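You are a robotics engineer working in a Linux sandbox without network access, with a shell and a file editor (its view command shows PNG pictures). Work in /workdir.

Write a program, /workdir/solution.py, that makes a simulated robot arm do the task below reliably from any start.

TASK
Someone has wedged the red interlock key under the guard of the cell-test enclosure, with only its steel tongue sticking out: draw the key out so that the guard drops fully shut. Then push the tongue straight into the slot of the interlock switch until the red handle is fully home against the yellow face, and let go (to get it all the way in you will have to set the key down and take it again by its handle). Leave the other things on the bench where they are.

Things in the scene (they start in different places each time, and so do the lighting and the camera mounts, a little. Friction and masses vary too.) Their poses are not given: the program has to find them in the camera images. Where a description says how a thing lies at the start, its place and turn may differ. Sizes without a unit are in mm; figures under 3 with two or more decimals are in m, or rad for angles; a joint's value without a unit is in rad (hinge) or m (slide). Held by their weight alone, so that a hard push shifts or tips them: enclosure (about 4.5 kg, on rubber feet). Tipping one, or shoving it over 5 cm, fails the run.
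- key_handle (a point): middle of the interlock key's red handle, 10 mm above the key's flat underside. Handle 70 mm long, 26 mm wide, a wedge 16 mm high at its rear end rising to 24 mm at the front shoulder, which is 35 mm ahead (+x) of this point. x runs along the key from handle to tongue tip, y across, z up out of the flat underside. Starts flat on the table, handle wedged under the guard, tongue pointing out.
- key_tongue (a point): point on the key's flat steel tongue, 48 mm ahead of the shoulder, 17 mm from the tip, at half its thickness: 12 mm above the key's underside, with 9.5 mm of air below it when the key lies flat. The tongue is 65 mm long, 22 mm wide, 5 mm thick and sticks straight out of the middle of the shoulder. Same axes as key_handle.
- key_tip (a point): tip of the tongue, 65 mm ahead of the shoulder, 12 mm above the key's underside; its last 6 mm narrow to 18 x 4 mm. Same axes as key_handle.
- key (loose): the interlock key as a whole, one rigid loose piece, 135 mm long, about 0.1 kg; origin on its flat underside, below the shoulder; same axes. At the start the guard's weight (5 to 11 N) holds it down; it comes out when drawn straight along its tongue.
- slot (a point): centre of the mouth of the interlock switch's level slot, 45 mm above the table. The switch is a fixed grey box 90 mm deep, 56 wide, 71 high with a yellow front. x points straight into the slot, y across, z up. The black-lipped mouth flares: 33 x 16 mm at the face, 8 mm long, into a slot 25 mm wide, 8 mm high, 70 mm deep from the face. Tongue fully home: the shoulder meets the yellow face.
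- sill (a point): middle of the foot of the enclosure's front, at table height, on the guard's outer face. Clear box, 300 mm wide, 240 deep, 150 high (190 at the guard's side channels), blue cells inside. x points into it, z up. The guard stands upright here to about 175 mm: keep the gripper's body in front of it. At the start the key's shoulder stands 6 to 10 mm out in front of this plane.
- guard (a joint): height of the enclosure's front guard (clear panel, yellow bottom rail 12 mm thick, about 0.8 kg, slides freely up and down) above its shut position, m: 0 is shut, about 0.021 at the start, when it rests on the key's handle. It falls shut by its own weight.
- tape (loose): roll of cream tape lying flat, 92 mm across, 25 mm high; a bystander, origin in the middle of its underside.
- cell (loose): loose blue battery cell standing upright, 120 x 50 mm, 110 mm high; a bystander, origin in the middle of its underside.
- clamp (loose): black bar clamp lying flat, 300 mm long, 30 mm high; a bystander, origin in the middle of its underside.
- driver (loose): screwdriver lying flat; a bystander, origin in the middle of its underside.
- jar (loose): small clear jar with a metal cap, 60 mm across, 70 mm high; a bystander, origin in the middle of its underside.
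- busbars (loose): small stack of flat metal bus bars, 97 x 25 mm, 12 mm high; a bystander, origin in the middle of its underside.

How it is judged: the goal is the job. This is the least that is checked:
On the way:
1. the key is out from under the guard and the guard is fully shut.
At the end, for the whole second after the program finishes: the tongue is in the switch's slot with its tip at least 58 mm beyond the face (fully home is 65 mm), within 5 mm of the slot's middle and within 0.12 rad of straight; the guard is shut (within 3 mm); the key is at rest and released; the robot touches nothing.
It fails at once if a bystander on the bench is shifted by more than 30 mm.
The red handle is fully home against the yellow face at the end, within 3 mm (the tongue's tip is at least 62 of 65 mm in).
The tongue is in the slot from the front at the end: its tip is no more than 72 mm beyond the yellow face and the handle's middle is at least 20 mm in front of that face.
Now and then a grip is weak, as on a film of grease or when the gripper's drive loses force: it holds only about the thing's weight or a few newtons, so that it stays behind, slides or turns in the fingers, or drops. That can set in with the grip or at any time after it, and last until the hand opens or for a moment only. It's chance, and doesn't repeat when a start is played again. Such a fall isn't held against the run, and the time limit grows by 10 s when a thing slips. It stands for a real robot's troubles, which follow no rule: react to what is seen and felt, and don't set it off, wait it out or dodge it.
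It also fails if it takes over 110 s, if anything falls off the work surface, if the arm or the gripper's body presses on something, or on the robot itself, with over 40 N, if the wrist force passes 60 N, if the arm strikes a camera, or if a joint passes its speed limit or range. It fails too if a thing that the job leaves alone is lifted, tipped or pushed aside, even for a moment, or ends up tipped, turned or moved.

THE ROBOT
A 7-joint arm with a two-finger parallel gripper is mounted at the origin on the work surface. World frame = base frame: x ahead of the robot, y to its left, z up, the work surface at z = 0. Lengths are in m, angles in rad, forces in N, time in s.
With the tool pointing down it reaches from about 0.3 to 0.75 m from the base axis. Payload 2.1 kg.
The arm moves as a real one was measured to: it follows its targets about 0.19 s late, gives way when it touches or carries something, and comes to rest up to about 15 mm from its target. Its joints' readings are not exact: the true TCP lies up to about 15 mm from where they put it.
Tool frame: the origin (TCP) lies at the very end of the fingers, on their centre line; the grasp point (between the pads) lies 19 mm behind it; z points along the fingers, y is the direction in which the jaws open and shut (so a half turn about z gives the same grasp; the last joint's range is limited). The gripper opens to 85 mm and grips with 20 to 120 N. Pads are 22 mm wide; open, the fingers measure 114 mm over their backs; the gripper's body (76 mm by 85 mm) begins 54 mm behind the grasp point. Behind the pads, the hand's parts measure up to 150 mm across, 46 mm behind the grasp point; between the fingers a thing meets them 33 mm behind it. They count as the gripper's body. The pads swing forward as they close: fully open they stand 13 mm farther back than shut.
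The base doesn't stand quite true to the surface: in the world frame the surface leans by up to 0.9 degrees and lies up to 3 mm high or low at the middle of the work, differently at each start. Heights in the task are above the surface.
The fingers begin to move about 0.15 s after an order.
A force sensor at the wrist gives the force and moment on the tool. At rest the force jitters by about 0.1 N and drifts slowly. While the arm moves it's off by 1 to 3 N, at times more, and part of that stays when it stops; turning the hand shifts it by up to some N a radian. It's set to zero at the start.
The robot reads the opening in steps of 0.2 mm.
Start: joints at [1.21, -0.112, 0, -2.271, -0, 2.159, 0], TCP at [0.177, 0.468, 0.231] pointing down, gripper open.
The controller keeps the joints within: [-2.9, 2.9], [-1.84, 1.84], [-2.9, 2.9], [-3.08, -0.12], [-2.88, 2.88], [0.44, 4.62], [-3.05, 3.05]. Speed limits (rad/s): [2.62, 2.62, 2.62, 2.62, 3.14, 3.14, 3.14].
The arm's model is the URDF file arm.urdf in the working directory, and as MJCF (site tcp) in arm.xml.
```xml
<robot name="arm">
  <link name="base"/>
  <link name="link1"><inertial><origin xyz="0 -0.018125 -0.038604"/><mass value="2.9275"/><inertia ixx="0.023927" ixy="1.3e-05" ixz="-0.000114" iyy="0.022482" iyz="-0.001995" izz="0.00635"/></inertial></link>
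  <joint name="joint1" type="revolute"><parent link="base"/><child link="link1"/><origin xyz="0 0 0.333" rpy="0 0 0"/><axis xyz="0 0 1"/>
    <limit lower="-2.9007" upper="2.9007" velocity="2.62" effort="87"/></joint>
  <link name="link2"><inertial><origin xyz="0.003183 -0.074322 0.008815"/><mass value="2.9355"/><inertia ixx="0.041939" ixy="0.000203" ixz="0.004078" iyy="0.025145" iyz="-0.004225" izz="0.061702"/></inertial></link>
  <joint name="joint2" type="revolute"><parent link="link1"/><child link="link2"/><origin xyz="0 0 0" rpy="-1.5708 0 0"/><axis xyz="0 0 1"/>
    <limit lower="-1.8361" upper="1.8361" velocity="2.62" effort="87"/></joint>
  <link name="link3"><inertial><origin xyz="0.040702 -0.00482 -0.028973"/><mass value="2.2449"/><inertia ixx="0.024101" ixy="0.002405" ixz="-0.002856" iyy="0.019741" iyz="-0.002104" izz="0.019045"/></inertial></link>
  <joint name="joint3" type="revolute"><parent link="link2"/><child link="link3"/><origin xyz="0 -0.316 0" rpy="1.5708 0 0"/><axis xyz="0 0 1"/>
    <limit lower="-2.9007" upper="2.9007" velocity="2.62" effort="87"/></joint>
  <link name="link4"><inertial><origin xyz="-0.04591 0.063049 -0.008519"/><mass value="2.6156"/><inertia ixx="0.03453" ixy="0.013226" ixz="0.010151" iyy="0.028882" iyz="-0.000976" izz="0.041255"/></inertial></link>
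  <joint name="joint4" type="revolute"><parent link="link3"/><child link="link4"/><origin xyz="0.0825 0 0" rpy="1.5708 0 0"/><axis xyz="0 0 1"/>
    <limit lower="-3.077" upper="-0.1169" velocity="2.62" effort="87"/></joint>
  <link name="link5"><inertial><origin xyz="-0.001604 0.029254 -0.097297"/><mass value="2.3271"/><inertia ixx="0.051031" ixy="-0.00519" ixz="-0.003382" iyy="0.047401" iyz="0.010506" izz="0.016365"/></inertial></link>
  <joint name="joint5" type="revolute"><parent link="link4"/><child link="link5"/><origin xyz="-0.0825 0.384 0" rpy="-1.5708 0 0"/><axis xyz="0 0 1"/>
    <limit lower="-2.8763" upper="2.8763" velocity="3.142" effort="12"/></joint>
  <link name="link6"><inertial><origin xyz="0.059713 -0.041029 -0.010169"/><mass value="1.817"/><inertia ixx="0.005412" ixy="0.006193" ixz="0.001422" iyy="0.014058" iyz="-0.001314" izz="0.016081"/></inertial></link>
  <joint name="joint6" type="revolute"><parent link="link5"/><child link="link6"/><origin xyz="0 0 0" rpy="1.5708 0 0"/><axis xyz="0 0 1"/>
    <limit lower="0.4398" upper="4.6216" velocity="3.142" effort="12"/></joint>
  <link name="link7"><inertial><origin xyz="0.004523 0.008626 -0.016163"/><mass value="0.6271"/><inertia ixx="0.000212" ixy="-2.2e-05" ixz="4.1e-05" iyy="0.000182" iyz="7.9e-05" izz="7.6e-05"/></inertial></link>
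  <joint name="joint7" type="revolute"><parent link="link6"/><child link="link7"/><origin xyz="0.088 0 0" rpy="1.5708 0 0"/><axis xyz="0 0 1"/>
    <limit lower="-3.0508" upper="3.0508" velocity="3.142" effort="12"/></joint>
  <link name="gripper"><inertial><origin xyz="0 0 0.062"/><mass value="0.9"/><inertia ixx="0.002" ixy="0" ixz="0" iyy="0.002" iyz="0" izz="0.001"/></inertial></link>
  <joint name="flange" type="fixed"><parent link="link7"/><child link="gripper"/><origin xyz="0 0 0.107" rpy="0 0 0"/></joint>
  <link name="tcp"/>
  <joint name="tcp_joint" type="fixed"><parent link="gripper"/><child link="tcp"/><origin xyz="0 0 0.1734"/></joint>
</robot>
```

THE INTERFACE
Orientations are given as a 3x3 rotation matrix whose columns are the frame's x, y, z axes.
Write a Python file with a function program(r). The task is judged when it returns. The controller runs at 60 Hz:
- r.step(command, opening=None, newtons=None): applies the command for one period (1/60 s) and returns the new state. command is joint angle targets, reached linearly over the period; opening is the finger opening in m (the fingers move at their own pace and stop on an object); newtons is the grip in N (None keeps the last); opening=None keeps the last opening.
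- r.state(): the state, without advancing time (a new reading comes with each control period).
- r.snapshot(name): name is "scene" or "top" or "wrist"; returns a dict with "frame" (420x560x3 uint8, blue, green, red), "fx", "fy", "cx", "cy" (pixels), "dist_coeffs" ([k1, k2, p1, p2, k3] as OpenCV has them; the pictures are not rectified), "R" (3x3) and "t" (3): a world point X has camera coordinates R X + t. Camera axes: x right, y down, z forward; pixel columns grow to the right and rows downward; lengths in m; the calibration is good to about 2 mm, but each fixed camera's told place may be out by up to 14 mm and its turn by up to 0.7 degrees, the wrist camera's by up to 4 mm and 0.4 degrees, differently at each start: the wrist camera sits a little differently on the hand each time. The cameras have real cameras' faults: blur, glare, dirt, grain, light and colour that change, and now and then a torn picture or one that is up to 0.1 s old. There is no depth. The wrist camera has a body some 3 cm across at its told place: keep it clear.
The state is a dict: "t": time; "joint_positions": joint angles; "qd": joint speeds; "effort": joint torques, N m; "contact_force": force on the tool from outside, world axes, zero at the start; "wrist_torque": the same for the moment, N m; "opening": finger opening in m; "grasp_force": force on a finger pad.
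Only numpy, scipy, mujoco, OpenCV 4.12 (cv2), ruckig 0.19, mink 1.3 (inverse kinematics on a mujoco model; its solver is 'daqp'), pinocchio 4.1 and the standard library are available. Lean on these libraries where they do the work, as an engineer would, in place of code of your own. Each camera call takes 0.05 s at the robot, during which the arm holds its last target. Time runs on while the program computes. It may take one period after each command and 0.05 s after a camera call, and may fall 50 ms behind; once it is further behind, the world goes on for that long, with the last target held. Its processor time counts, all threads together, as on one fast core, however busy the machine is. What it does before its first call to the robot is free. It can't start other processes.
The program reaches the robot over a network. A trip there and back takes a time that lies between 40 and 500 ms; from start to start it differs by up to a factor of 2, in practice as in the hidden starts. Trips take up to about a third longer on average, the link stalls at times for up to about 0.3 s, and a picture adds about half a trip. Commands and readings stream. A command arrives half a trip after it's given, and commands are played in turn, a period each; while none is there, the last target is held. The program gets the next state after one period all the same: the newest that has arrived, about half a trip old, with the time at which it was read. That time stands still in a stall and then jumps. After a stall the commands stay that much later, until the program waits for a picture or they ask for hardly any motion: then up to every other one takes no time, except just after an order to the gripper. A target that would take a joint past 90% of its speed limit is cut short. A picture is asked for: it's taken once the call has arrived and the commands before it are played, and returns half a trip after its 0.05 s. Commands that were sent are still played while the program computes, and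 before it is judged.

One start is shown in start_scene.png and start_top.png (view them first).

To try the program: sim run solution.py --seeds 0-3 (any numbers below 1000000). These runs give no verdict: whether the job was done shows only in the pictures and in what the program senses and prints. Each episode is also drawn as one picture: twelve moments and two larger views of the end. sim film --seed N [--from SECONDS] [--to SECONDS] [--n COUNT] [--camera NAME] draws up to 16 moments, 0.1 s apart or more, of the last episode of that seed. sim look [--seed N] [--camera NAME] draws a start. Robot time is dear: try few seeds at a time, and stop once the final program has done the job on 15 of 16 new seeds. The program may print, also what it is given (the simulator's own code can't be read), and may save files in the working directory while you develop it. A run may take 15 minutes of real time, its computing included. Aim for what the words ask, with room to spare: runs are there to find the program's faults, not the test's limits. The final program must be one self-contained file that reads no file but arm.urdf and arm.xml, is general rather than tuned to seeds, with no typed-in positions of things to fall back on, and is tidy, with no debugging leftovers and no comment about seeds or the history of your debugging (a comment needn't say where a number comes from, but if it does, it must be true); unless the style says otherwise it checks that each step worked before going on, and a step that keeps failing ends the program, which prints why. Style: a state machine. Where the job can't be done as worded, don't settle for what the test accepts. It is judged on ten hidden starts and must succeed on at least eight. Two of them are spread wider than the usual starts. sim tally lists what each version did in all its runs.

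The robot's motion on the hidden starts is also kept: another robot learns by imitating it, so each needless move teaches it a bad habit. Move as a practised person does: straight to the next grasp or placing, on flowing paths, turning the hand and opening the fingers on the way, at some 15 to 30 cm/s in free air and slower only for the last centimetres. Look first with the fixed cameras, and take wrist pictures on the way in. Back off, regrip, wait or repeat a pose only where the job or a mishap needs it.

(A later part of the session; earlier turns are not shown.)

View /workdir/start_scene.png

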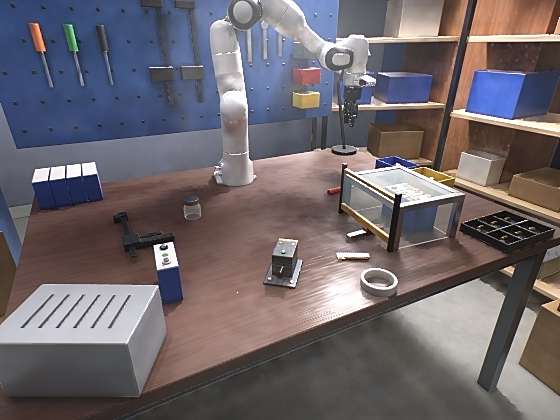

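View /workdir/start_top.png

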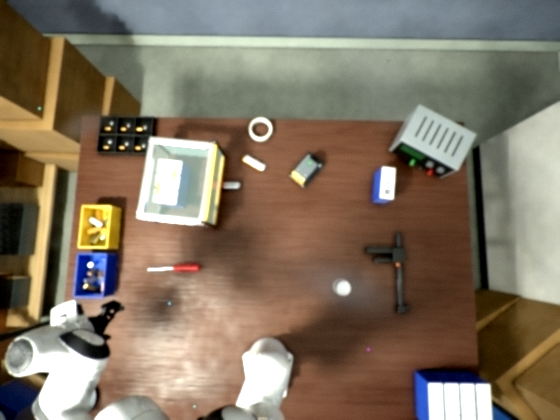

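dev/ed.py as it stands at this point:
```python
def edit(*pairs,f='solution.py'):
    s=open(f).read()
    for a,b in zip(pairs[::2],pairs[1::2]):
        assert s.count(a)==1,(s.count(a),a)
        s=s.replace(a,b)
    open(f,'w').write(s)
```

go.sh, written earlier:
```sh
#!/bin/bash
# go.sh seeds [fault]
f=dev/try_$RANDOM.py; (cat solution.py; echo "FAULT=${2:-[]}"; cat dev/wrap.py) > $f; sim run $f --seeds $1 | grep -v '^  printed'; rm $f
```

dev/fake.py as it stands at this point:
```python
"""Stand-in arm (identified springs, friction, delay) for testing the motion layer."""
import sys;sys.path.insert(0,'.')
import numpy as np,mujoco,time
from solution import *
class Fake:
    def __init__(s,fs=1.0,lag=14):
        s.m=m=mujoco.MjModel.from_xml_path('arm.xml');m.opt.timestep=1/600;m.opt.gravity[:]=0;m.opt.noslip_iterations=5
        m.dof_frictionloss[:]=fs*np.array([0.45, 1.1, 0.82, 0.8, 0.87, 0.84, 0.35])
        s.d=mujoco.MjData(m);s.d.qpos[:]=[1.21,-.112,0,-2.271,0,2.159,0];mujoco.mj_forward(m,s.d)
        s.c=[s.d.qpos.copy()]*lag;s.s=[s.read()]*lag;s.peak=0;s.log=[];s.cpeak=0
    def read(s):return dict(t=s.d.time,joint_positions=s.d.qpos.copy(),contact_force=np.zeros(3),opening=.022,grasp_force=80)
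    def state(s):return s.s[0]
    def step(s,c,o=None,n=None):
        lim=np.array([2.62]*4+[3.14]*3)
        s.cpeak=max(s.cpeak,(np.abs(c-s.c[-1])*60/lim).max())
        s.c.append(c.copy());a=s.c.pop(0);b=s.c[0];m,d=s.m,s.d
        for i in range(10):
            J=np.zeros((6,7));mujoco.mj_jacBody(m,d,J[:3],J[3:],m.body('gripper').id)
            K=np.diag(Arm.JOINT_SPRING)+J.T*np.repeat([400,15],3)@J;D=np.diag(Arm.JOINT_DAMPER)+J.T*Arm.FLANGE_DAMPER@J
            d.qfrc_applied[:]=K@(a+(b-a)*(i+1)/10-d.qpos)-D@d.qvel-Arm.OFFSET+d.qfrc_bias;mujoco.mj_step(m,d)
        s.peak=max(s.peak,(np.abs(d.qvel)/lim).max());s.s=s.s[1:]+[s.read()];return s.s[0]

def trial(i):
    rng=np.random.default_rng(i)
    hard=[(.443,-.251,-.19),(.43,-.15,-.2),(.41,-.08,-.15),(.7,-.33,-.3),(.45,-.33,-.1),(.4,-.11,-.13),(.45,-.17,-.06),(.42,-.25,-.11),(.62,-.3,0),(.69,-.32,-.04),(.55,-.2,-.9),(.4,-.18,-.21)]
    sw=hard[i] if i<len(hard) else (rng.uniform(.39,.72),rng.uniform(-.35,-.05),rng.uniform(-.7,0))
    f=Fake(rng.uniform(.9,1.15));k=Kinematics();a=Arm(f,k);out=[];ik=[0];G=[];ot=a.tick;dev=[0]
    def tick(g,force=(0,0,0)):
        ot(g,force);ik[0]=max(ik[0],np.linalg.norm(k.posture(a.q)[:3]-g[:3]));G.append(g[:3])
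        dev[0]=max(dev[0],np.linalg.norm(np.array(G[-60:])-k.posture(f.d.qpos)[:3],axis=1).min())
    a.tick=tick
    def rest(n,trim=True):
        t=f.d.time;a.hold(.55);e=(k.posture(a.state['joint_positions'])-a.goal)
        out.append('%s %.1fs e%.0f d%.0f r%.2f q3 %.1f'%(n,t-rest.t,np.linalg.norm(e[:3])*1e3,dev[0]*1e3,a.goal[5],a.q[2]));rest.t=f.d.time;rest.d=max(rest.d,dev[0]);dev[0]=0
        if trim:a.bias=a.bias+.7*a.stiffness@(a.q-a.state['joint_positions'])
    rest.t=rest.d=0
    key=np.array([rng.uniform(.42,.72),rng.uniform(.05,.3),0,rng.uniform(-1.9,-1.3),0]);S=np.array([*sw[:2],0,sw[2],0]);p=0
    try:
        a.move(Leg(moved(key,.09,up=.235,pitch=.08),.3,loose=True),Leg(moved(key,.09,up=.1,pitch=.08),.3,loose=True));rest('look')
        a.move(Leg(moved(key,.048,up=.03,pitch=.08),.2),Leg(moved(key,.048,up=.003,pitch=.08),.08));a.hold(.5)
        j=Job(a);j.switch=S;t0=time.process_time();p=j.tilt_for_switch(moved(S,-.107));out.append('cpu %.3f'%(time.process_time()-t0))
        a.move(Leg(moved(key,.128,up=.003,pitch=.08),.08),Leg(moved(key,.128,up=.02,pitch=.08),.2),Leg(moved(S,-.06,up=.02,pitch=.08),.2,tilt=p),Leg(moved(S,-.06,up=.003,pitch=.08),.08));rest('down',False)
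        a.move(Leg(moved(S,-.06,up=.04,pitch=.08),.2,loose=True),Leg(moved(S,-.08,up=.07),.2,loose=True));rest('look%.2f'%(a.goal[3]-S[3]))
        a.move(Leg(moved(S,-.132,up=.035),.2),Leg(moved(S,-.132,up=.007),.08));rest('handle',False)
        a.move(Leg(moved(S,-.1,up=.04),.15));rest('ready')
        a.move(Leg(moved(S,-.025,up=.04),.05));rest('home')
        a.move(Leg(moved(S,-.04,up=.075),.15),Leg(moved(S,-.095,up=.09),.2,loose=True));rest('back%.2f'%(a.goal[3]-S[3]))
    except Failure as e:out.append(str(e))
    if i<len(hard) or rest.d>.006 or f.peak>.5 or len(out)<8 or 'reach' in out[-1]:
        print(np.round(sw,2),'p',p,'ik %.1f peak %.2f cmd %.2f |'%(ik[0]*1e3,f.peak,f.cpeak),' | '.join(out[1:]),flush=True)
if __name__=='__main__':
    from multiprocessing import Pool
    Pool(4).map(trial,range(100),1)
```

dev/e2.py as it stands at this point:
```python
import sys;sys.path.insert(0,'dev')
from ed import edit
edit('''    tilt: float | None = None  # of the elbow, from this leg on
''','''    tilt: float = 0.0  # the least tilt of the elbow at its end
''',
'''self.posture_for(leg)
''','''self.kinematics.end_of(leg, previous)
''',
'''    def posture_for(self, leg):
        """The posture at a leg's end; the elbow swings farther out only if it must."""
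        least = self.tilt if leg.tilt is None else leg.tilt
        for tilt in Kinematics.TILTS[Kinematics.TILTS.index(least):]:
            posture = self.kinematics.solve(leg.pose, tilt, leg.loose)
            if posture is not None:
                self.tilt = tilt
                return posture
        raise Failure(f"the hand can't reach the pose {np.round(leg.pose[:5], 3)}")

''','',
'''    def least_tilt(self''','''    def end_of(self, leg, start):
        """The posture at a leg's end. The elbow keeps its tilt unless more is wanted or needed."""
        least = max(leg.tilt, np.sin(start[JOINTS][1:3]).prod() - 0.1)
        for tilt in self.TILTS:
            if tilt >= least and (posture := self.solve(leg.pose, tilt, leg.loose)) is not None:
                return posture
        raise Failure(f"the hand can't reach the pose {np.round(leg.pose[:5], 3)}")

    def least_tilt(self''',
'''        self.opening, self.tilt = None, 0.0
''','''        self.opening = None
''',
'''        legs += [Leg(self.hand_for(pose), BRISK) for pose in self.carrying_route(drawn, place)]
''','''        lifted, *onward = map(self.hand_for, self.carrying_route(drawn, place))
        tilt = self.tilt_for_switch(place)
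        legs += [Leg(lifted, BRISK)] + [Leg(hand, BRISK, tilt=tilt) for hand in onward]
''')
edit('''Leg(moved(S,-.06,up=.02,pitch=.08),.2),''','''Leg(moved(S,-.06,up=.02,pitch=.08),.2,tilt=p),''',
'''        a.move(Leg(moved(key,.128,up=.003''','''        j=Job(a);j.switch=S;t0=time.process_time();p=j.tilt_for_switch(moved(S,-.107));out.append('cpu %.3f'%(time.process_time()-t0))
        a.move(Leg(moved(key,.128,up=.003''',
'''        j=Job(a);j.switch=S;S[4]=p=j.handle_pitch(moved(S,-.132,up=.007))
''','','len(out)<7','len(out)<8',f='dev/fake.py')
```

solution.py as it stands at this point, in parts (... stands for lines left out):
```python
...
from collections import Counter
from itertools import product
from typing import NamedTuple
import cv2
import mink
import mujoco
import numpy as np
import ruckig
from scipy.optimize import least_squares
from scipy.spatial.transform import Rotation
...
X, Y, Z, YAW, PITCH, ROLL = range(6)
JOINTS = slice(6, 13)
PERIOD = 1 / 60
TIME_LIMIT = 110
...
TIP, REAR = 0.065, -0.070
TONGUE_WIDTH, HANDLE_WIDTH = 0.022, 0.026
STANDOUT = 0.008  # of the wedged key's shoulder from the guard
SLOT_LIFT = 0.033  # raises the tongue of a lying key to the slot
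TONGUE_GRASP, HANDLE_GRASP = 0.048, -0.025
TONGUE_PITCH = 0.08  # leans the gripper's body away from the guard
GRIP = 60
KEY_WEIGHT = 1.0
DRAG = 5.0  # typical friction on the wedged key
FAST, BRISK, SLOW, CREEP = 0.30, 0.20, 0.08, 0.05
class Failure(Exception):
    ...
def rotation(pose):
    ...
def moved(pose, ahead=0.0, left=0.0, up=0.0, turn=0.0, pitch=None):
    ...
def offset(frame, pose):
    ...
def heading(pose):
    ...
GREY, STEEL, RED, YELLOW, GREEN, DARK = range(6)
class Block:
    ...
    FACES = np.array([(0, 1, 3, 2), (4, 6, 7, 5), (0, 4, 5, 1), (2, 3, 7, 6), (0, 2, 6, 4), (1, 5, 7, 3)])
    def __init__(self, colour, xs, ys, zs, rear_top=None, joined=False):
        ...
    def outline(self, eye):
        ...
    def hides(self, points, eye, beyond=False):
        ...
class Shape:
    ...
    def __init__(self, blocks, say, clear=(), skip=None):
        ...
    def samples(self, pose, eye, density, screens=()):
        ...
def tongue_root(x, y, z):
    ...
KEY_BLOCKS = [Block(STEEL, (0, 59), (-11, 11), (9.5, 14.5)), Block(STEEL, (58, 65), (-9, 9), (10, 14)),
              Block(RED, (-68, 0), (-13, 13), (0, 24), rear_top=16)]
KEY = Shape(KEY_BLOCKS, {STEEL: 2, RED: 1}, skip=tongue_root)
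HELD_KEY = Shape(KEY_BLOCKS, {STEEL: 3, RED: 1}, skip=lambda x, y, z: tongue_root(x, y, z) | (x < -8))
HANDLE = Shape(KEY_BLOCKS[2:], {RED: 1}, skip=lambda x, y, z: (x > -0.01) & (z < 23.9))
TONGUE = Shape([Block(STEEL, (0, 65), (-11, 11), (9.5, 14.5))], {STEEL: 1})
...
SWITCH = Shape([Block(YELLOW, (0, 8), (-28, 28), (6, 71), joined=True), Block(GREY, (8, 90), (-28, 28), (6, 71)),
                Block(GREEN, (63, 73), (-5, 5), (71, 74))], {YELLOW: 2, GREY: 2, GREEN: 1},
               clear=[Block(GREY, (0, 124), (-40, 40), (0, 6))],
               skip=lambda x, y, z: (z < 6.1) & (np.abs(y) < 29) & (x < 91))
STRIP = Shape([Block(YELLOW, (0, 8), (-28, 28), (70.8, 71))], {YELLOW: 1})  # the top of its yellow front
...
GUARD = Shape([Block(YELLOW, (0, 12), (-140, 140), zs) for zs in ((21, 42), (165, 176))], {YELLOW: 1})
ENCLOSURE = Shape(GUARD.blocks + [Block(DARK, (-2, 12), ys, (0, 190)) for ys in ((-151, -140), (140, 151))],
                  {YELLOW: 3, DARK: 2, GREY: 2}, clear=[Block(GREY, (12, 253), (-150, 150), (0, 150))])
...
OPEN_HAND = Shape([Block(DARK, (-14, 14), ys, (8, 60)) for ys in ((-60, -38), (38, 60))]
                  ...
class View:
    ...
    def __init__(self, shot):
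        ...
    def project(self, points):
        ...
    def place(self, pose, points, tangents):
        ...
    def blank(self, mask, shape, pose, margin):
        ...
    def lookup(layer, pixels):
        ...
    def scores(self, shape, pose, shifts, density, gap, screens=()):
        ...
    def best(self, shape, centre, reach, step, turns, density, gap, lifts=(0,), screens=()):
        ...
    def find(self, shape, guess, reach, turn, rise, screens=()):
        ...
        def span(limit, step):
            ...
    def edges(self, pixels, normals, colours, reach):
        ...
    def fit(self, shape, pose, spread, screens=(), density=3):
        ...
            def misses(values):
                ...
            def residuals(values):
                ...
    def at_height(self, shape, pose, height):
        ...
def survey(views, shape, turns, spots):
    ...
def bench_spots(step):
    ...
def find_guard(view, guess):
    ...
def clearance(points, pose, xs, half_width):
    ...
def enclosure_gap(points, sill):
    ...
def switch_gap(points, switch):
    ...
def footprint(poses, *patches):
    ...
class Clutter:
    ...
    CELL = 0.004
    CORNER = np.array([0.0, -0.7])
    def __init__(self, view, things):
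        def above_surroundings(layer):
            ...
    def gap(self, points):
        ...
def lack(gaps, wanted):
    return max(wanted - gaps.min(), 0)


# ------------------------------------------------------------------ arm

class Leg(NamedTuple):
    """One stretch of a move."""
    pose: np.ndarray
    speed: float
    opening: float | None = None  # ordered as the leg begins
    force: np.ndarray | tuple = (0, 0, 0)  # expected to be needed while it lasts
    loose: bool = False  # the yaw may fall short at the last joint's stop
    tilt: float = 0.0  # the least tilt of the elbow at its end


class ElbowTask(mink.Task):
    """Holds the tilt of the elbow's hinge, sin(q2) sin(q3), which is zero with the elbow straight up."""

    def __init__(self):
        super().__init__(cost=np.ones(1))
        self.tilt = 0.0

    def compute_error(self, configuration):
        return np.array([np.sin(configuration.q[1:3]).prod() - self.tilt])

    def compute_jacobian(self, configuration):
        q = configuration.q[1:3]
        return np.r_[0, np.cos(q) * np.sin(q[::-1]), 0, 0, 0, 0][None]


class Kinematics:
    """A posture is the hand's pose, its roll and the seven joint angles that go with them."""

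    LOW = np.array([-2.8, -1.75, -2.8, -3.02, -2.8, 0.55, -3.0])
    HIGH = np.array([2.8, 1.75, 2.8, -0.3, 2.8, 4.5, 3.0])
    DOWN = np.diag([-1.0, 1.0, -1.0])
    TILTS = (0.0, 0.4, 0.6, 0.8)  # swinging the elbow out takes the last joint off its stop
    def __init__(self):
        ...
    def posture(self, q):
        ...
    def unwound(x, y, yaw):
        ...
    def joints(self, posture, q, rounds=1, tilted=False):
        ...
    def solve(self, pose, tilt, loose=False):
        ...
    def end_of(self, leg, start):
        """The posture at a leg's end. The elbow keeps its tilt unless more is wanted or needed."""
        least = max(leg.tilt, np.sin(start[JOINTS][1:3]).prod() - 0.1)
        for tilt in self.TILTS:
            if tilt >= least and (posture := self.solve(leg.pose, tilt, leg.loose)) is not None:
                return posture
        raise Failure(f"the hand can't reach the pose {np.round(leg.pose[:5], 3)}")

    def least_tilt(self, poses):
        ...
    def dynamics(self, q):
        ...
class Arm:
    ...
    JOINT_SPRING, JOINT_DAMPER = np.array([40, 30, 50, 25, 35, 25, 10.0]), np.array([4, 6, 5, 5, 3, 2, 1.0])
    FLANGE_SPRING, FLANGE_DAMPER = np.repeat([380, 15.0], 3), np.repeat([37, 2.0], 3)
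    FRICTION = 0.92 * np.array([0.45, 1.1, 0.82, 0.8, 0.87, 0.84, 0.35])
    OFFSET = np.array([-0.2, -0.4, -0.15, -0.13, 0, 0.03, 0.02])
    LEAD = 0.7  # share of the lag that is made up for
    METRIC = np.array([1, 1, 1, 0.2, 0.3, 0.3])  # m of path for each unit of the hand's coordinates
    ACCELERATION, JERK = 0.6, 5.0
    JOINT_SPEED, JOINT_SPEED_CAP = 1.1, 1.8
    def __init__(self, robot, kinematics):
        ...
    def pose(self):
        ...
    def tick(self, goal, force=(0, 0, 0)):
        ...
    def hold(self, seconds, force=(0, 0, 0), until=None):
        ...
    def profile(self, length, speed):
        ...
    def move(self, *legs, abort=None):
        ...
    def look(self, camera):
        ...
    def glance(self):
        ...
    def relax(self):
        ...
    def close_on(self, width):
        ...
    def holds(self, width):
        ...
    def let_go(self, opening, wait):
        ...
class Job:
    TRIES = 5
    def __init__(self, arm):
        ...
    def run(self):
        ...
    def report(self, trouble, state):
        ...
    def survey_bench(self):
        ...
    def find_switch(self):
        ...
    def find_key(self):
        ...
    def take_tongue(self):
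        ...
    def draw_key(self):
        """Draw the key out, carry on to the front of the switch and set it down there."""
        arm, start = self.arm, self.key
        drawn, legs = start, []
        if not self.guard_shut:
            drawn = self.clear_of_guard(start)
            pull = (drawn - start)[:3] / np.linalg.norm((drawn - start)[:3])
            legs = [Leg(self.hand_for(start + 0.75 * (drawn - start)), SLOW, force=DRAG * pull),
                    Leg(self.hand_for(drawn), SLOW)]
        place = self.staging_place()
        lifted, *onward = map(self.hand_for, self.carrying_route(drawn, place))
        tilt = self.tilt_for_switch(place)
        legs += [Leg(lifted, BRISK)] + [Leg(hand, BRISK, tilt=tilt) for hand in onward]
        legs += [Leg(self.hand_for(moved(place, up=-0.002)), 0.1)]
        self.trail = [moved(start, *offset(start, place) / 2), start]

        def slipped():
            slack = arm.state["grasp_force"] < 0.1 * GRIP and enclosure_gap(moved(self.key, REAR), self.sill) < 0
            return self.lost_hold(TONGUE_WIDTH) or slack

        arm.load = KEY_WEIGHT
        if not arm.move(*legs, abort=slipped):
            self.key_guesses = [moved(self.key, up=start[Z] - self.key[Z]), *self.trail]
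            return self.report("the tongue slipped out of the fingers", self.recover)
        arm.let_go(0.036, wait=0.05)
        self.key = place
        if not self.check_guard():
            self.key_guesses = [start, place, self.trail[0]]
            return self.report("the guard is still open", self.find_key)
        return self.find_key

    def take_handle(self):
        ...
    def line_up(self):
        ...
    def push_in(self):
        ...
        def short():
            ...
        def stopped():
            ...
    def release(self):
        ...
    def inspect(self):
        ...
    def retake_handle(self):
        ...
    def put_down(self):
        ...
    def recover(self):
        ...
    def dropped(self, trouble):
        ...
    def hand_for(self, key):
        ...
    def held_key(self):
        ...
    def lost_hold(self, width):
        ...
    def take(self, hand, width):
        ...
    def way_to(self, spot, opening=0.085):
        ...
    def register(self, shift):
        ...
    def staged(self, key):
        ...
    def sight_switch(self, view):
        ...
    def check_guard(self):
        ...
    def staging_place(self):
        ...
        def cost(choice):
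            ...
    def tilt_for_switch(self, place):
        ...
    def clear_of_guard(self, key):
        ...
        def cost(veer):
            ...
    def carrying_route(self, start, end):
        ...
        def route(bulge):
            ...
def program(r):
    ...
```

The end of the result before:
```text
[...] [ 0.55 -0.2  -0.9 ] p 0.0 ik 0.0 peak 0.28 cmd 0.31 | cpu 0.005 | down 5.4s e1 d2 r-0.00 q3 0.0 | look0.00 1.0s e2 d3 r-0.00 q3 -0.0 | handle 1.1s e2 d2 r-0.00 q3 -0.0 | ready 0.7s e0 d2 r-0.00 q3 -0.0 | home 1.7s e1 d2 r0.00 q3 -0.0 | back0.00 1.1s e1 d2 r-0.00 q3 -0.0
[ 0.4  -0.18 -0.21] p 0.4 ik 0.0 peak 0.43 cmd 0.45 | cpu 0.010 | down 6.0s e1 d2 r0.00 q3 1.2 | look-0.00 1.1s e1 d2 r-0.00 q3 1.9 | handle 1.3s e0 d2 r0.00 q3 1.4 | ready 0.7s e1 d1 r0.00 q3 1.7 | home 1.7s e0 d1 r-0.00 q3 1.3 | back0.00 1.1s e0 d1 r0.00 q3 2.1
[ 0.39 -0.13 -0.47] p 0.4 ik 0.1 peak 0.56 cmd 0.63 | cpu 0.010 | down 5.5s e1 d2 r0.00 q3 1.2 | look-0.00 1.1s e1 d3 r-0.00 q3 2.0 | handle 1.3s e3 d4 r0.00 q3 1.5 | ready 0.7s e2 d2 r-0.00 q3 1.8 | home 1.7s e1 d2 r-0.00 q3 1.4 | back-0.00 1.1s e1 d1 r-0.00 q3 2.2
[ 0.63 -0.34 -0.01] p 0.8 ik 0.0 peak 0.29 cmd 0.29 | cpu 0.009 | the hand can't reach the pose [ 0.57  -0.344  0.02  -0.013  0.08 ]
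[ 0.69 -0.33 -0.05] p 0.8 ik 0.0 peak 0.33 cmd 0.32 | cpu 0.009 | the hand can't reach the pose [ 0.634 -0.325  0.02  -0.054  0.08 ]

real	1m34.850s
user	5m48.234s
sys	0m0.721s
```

```bash
cd /workdir && python - <<'EOF'
import sys;sys.path.insert(0,'dev')
from ed import edit
edit('(0.0, 0.4, 0.6, 0.8)','(0.0, 0.4, 0.6, 0.8, 0.92)',
'Leg(hand, BRISK, tilt=tilt) for','Leg(hand, BRISK, loose=True, tilt=tilt) for',
'legs += [Leg(self.hand_for(moved(place, up=-0.002)), 0.1)]','legs += [Leg(self.hand_for(moved(place, up=-0.002)), 0.1, loose=True)]',
'''        least = max(leg.tilt, np.sin(start[JOINTS][1:3]).prod() - 0.1)''','''        least = max(leg.tilt, np.sin(start[JOINTS][1:3]).prod() - 0.06)''')
edit('.2,tilt=p),Leg(moved(S,-.06,up=.003,pitch=.08),.08)','.2,tilt=p,loose=True),Leg(moved(S,-.06,up=.003,pitch=.08),.08,loose=True)',f='dev/fake.py')
EOF
OMP_NUM_THREADS=1 python dev/fake.py 2>&1 | cut -c1-330 | grep -v 'p 0.[046] '; bash dev/go.sh 148,121,11
```

```text
[ 0.7  -0.33 -0.3 ] p 0.8 ik 0.0 peak 0.31 cmd 0.38 | cpu 0.021 | down 6.3s e0 d3 r-0.00 q3 1.0 | look-0.00 1.0s e1 d3 r0.00 q3 1.1 | handle 1.1s e1 d1 r0.00 q3 1.1 | ready 0.7s e2 d2 r0.00 q3 1.1 | home 1.7s e1 d2 r0.00 q3 1.0 | back-0.00 1.1s e1 d2 r0.00 q3 1.2
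[ 0.45 -0.33 -0.1 ] p 0.92 ik 0.1 peak 0.33 cmd 0.33 | cpu 0.015 | down 6.8s e2 d3 r0.00 q3 1.3 | look-0.00 1.0s e1 d3 r0.00 q3 1.5 | handle 1.1s e2 d2 r0.00 q3 1.4 | ready 0.7s e2 d2 r0.00 q3 1.4 | home 1.7s e1 d2 r0.00 q3 1.4 | back-0.00 1.1s e1 d2 r0.00 q3 1.6
[ 0.42 -0.25 -0.11] p 0.8 ik 0.0 peak 0.33 cmd 0.35 | cpu 0.015 | down 6.6s e1 d2 r0.00 q3 1.3 | look0.00 1.0s e1 d2 r0.00 q3 1.6 | handle 1.1s e1 d2 r0.00 q3 1.4 | ready 0.7s e2 d2 r0.00 q3 1.5 | home 1.7s e1 d2 r-0.00 q3 1.4 | back0.00 1.1s e1 d2 r0.00 q3 1.6
[ 0.69 -0.32 -0.04] p 0.92 ik 0.0 peak 0.32 cmd 0.33 | cpu 0.009 | down 6.1s e2 d3 r-0.00 q3 1.2 | look-0.00 1.0s e1 d3 r0.00 q3 1.3 | handle 1.1s e2 d2 r0.00 q3 1.3 | ready 0.7s e2 d2 r0.00 q3 1.3 | the hand can't reach the pose [ 0.665 -0.319  0.04  -0.04   0.   ]
[ 0.62 -0.3   0.  ] p 0.92 ik 0.0 peak 0.41 cmd 0.47 | cpu 0.013 | down 5.9s e1 d2 r0.00 q3 1.3 | look-0.00 1.0s e2 d3 r0.00 q3 1.4 | handle 1.1s e1 d1 r-0.00 q3 1.3 | ready 0.7s e1 d2 r0.00 q3 1.3 | home 1.7s e0 d2 r0.00 q3 1.3 | back-0.00 1.1s e1 d2 r0.00 q3 1.4
[ 0.63 -0.34 -0.01] p 0.92 ik 0.0 peak 0.32 cmd 0.32 | cpu 0.011 | down 5.9s e1 d3 r-0.00 q3 1.2 | look-0.05 1.0s e1 d2 r0.00 q3 1.4 | the hand can't reach the pose [ 0.498 -0.343  0.035 -0.013  0.   ]
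[ 0.69 -0.33 -0.05] p 0.92 ik 0.0 peak 0.33 cmd 0.32 | cpu 0.009 | down 5.9s e1 d4 r-0.00 q3 1.2 | look-0.01 1.0s e2 d3 r0.00 q3 1.3 | handle 1.1s e1 d1 r0.00 q3 1.3 | ready 0.7s e2 d2 r0.00 q3 1.3 | the hand can't reach the pose [ 0.669 -0.327  0.04  -0.054  0.   ]
seed 148: ran (22.37 s, 0.38 s of it while the program computed)
  peaks (forces smoothed over 0.04 s; joint_speed as a share of its limit): {'wrist_N': 8.9, 'joint_speed': 0.4}
    [0.0 survey_bench] [0.9 find_key] key [ 0.5051  0.2209  0.0119 -1.5502 -0.0008] 0.67
    [4.8 take_tongue] take [ 0.001   0.001   0.001  -0.0001] 0.001 0.01991
    [6.7 draw_key] guard 0.99 0.02 1.0
    [11.4 find_key] key [ 0.3659 -0.2126  0.0022 -0.1341  0.0122] 0.8
    sight [-0.0079 -0.0066 -0.0073  0.0056] 1.0 dz 0.0024
    [13.2 take_handle] take [0.0004 0.0006 0.0008 0.0003] -0.003 0.024435000000000002
    [15.1 line_up] line_up [ 0.0003  0.0025 -0.0018 -0.001 ] 0.005 0.0022 0.7
    [16.5 push_in] push 4 -0.0018 1.8 [0.0018 0.0004 0.     0.    ]
    [18.8 release] [20.3 inspect] inspect [-0.0002  0.0007 -0.0003  0.0021] -0.012 0.78
    20.9 s: done, the guard is shut and the key is home
    data/run_24529507.pkl
seed 121: ran (26.7 s, 0.35 s of it while the program computed)
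  peaks (forces smoothed over 0.04 s; joint_speed as a share of its limit): {'wrist_N': 15.21, 'joint_speed': 0.7}
    [0.0 survey_bench] [1.4 find_key] key [ 0.6131  0.0714  0.0087 -1.53   -0.0018] 0.98
    [6.0 take_tongue] take [ 0.0009  0.0007  0.0016 -0.0007] 0.002 0.01991
    [8.1 draw_key] guard 0.92 0.02 0.91
    [14.0 find_key] key [ 0.314  -0.0605  0.0017 -0.3964  0.0115] 0.96
    sight [0.0023 0.0011 0.006  0.0486] 0.83 dz 0.013
    [16.1 take_handle] take [ 0.007  -0.0032  0.0022 -0.0038] -0.006 0.024978
    [18.4 line_up] line_up [-0.0022 -0.0044 -0.0067 -0.0034] -0.014 0.0059 0.9
    [20.2 push_in] push 4 -0.0012 4.5 [ 0.0012 -0.0017 -0.0001 -0.0019]
    [22.6 release] [24.1 inspect] inspect [ 0.0004  0.0013 -0.0014 -0.0019] -0.008 1.0
    25.1 s: done, the guard is shut and the key is home
    data/run_24545696.pkl
seed 11: ran (39.98 s, 0.57 s of it while the program computed)
  peaks (forces smoothed over 0.04 s; joint_speed as a share of its limit): {'wrist_N': 31.12, 'joint_speed': 0.43}
    [0.0 survey_bench] 1.4 s: the fixed cameras leave the switch in doubt
    [1.4 find_switch] [6.4 find_key] key [ 0.5735  0.2354  0.0012 -1.816  -0.0033] 0.99
    [10.0 take_tongue] take [ 0.0013  0.0014  0.0014 -0.0003] -0.0 0.020996
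    [12.1 draw_key] guard 0.95 0.02 0.94
    [17.4 find_key] key [ 0.3651 -0.2569 -0.0009 -0.5508 -0.0138] 0.97
    sight [-0.0029  0.0022 -0.0018  0.0083] 1.0 dz 0.0035
    [19.4 take_handle] take [ 0.0003  0.0008 -0.0001  0.0014] -0.001 0.024435000000000002
    [21.4 line_up] line_up [ 0.      0.0012 -0.0023  0.0124] -0.017 0.0012 0.92
    [23.1 push_in] 24.7 s: the tip missed the slot
    [24.7 put_down] [26.7 recover] [27.1 find_key] key [ 0.3672 -0.2624  0.0002 -0.5598  0.0031] 0.94
    sight [-0.     -0.0011  0.0015 -0.0018] 1.0 dz 0.0022
    [29.3 take_handle] take [-0.0012  0.0015 -0.0008 -0.0001] 0.001 0.024978
    [31.7 line_up] line_up [-0.0006  0.002  -0.0021  0.0127] -0.014 0.0012 0.91
    [33.4 push_in] push 4 -0.0004 7.1 [ 0.0004 -0.0003  0.0011 -0.0008]
    [35.9 release] [37.3 inspect] inspect [ 0.0002 -0.0009 -0.0004  0.0017] -0.001 1.0
    38.4 s: done, the guard is shut and the key is home
    data/run_24580926.pkl
seed 11 drawn, picture: /workdir/pics/film_32_11.png
seed 121 drawn, picture: /workdir/pics/film_32_121.png
seed 148 drawn, picture: /workdir/pics/film_32_148.png
3 run
```

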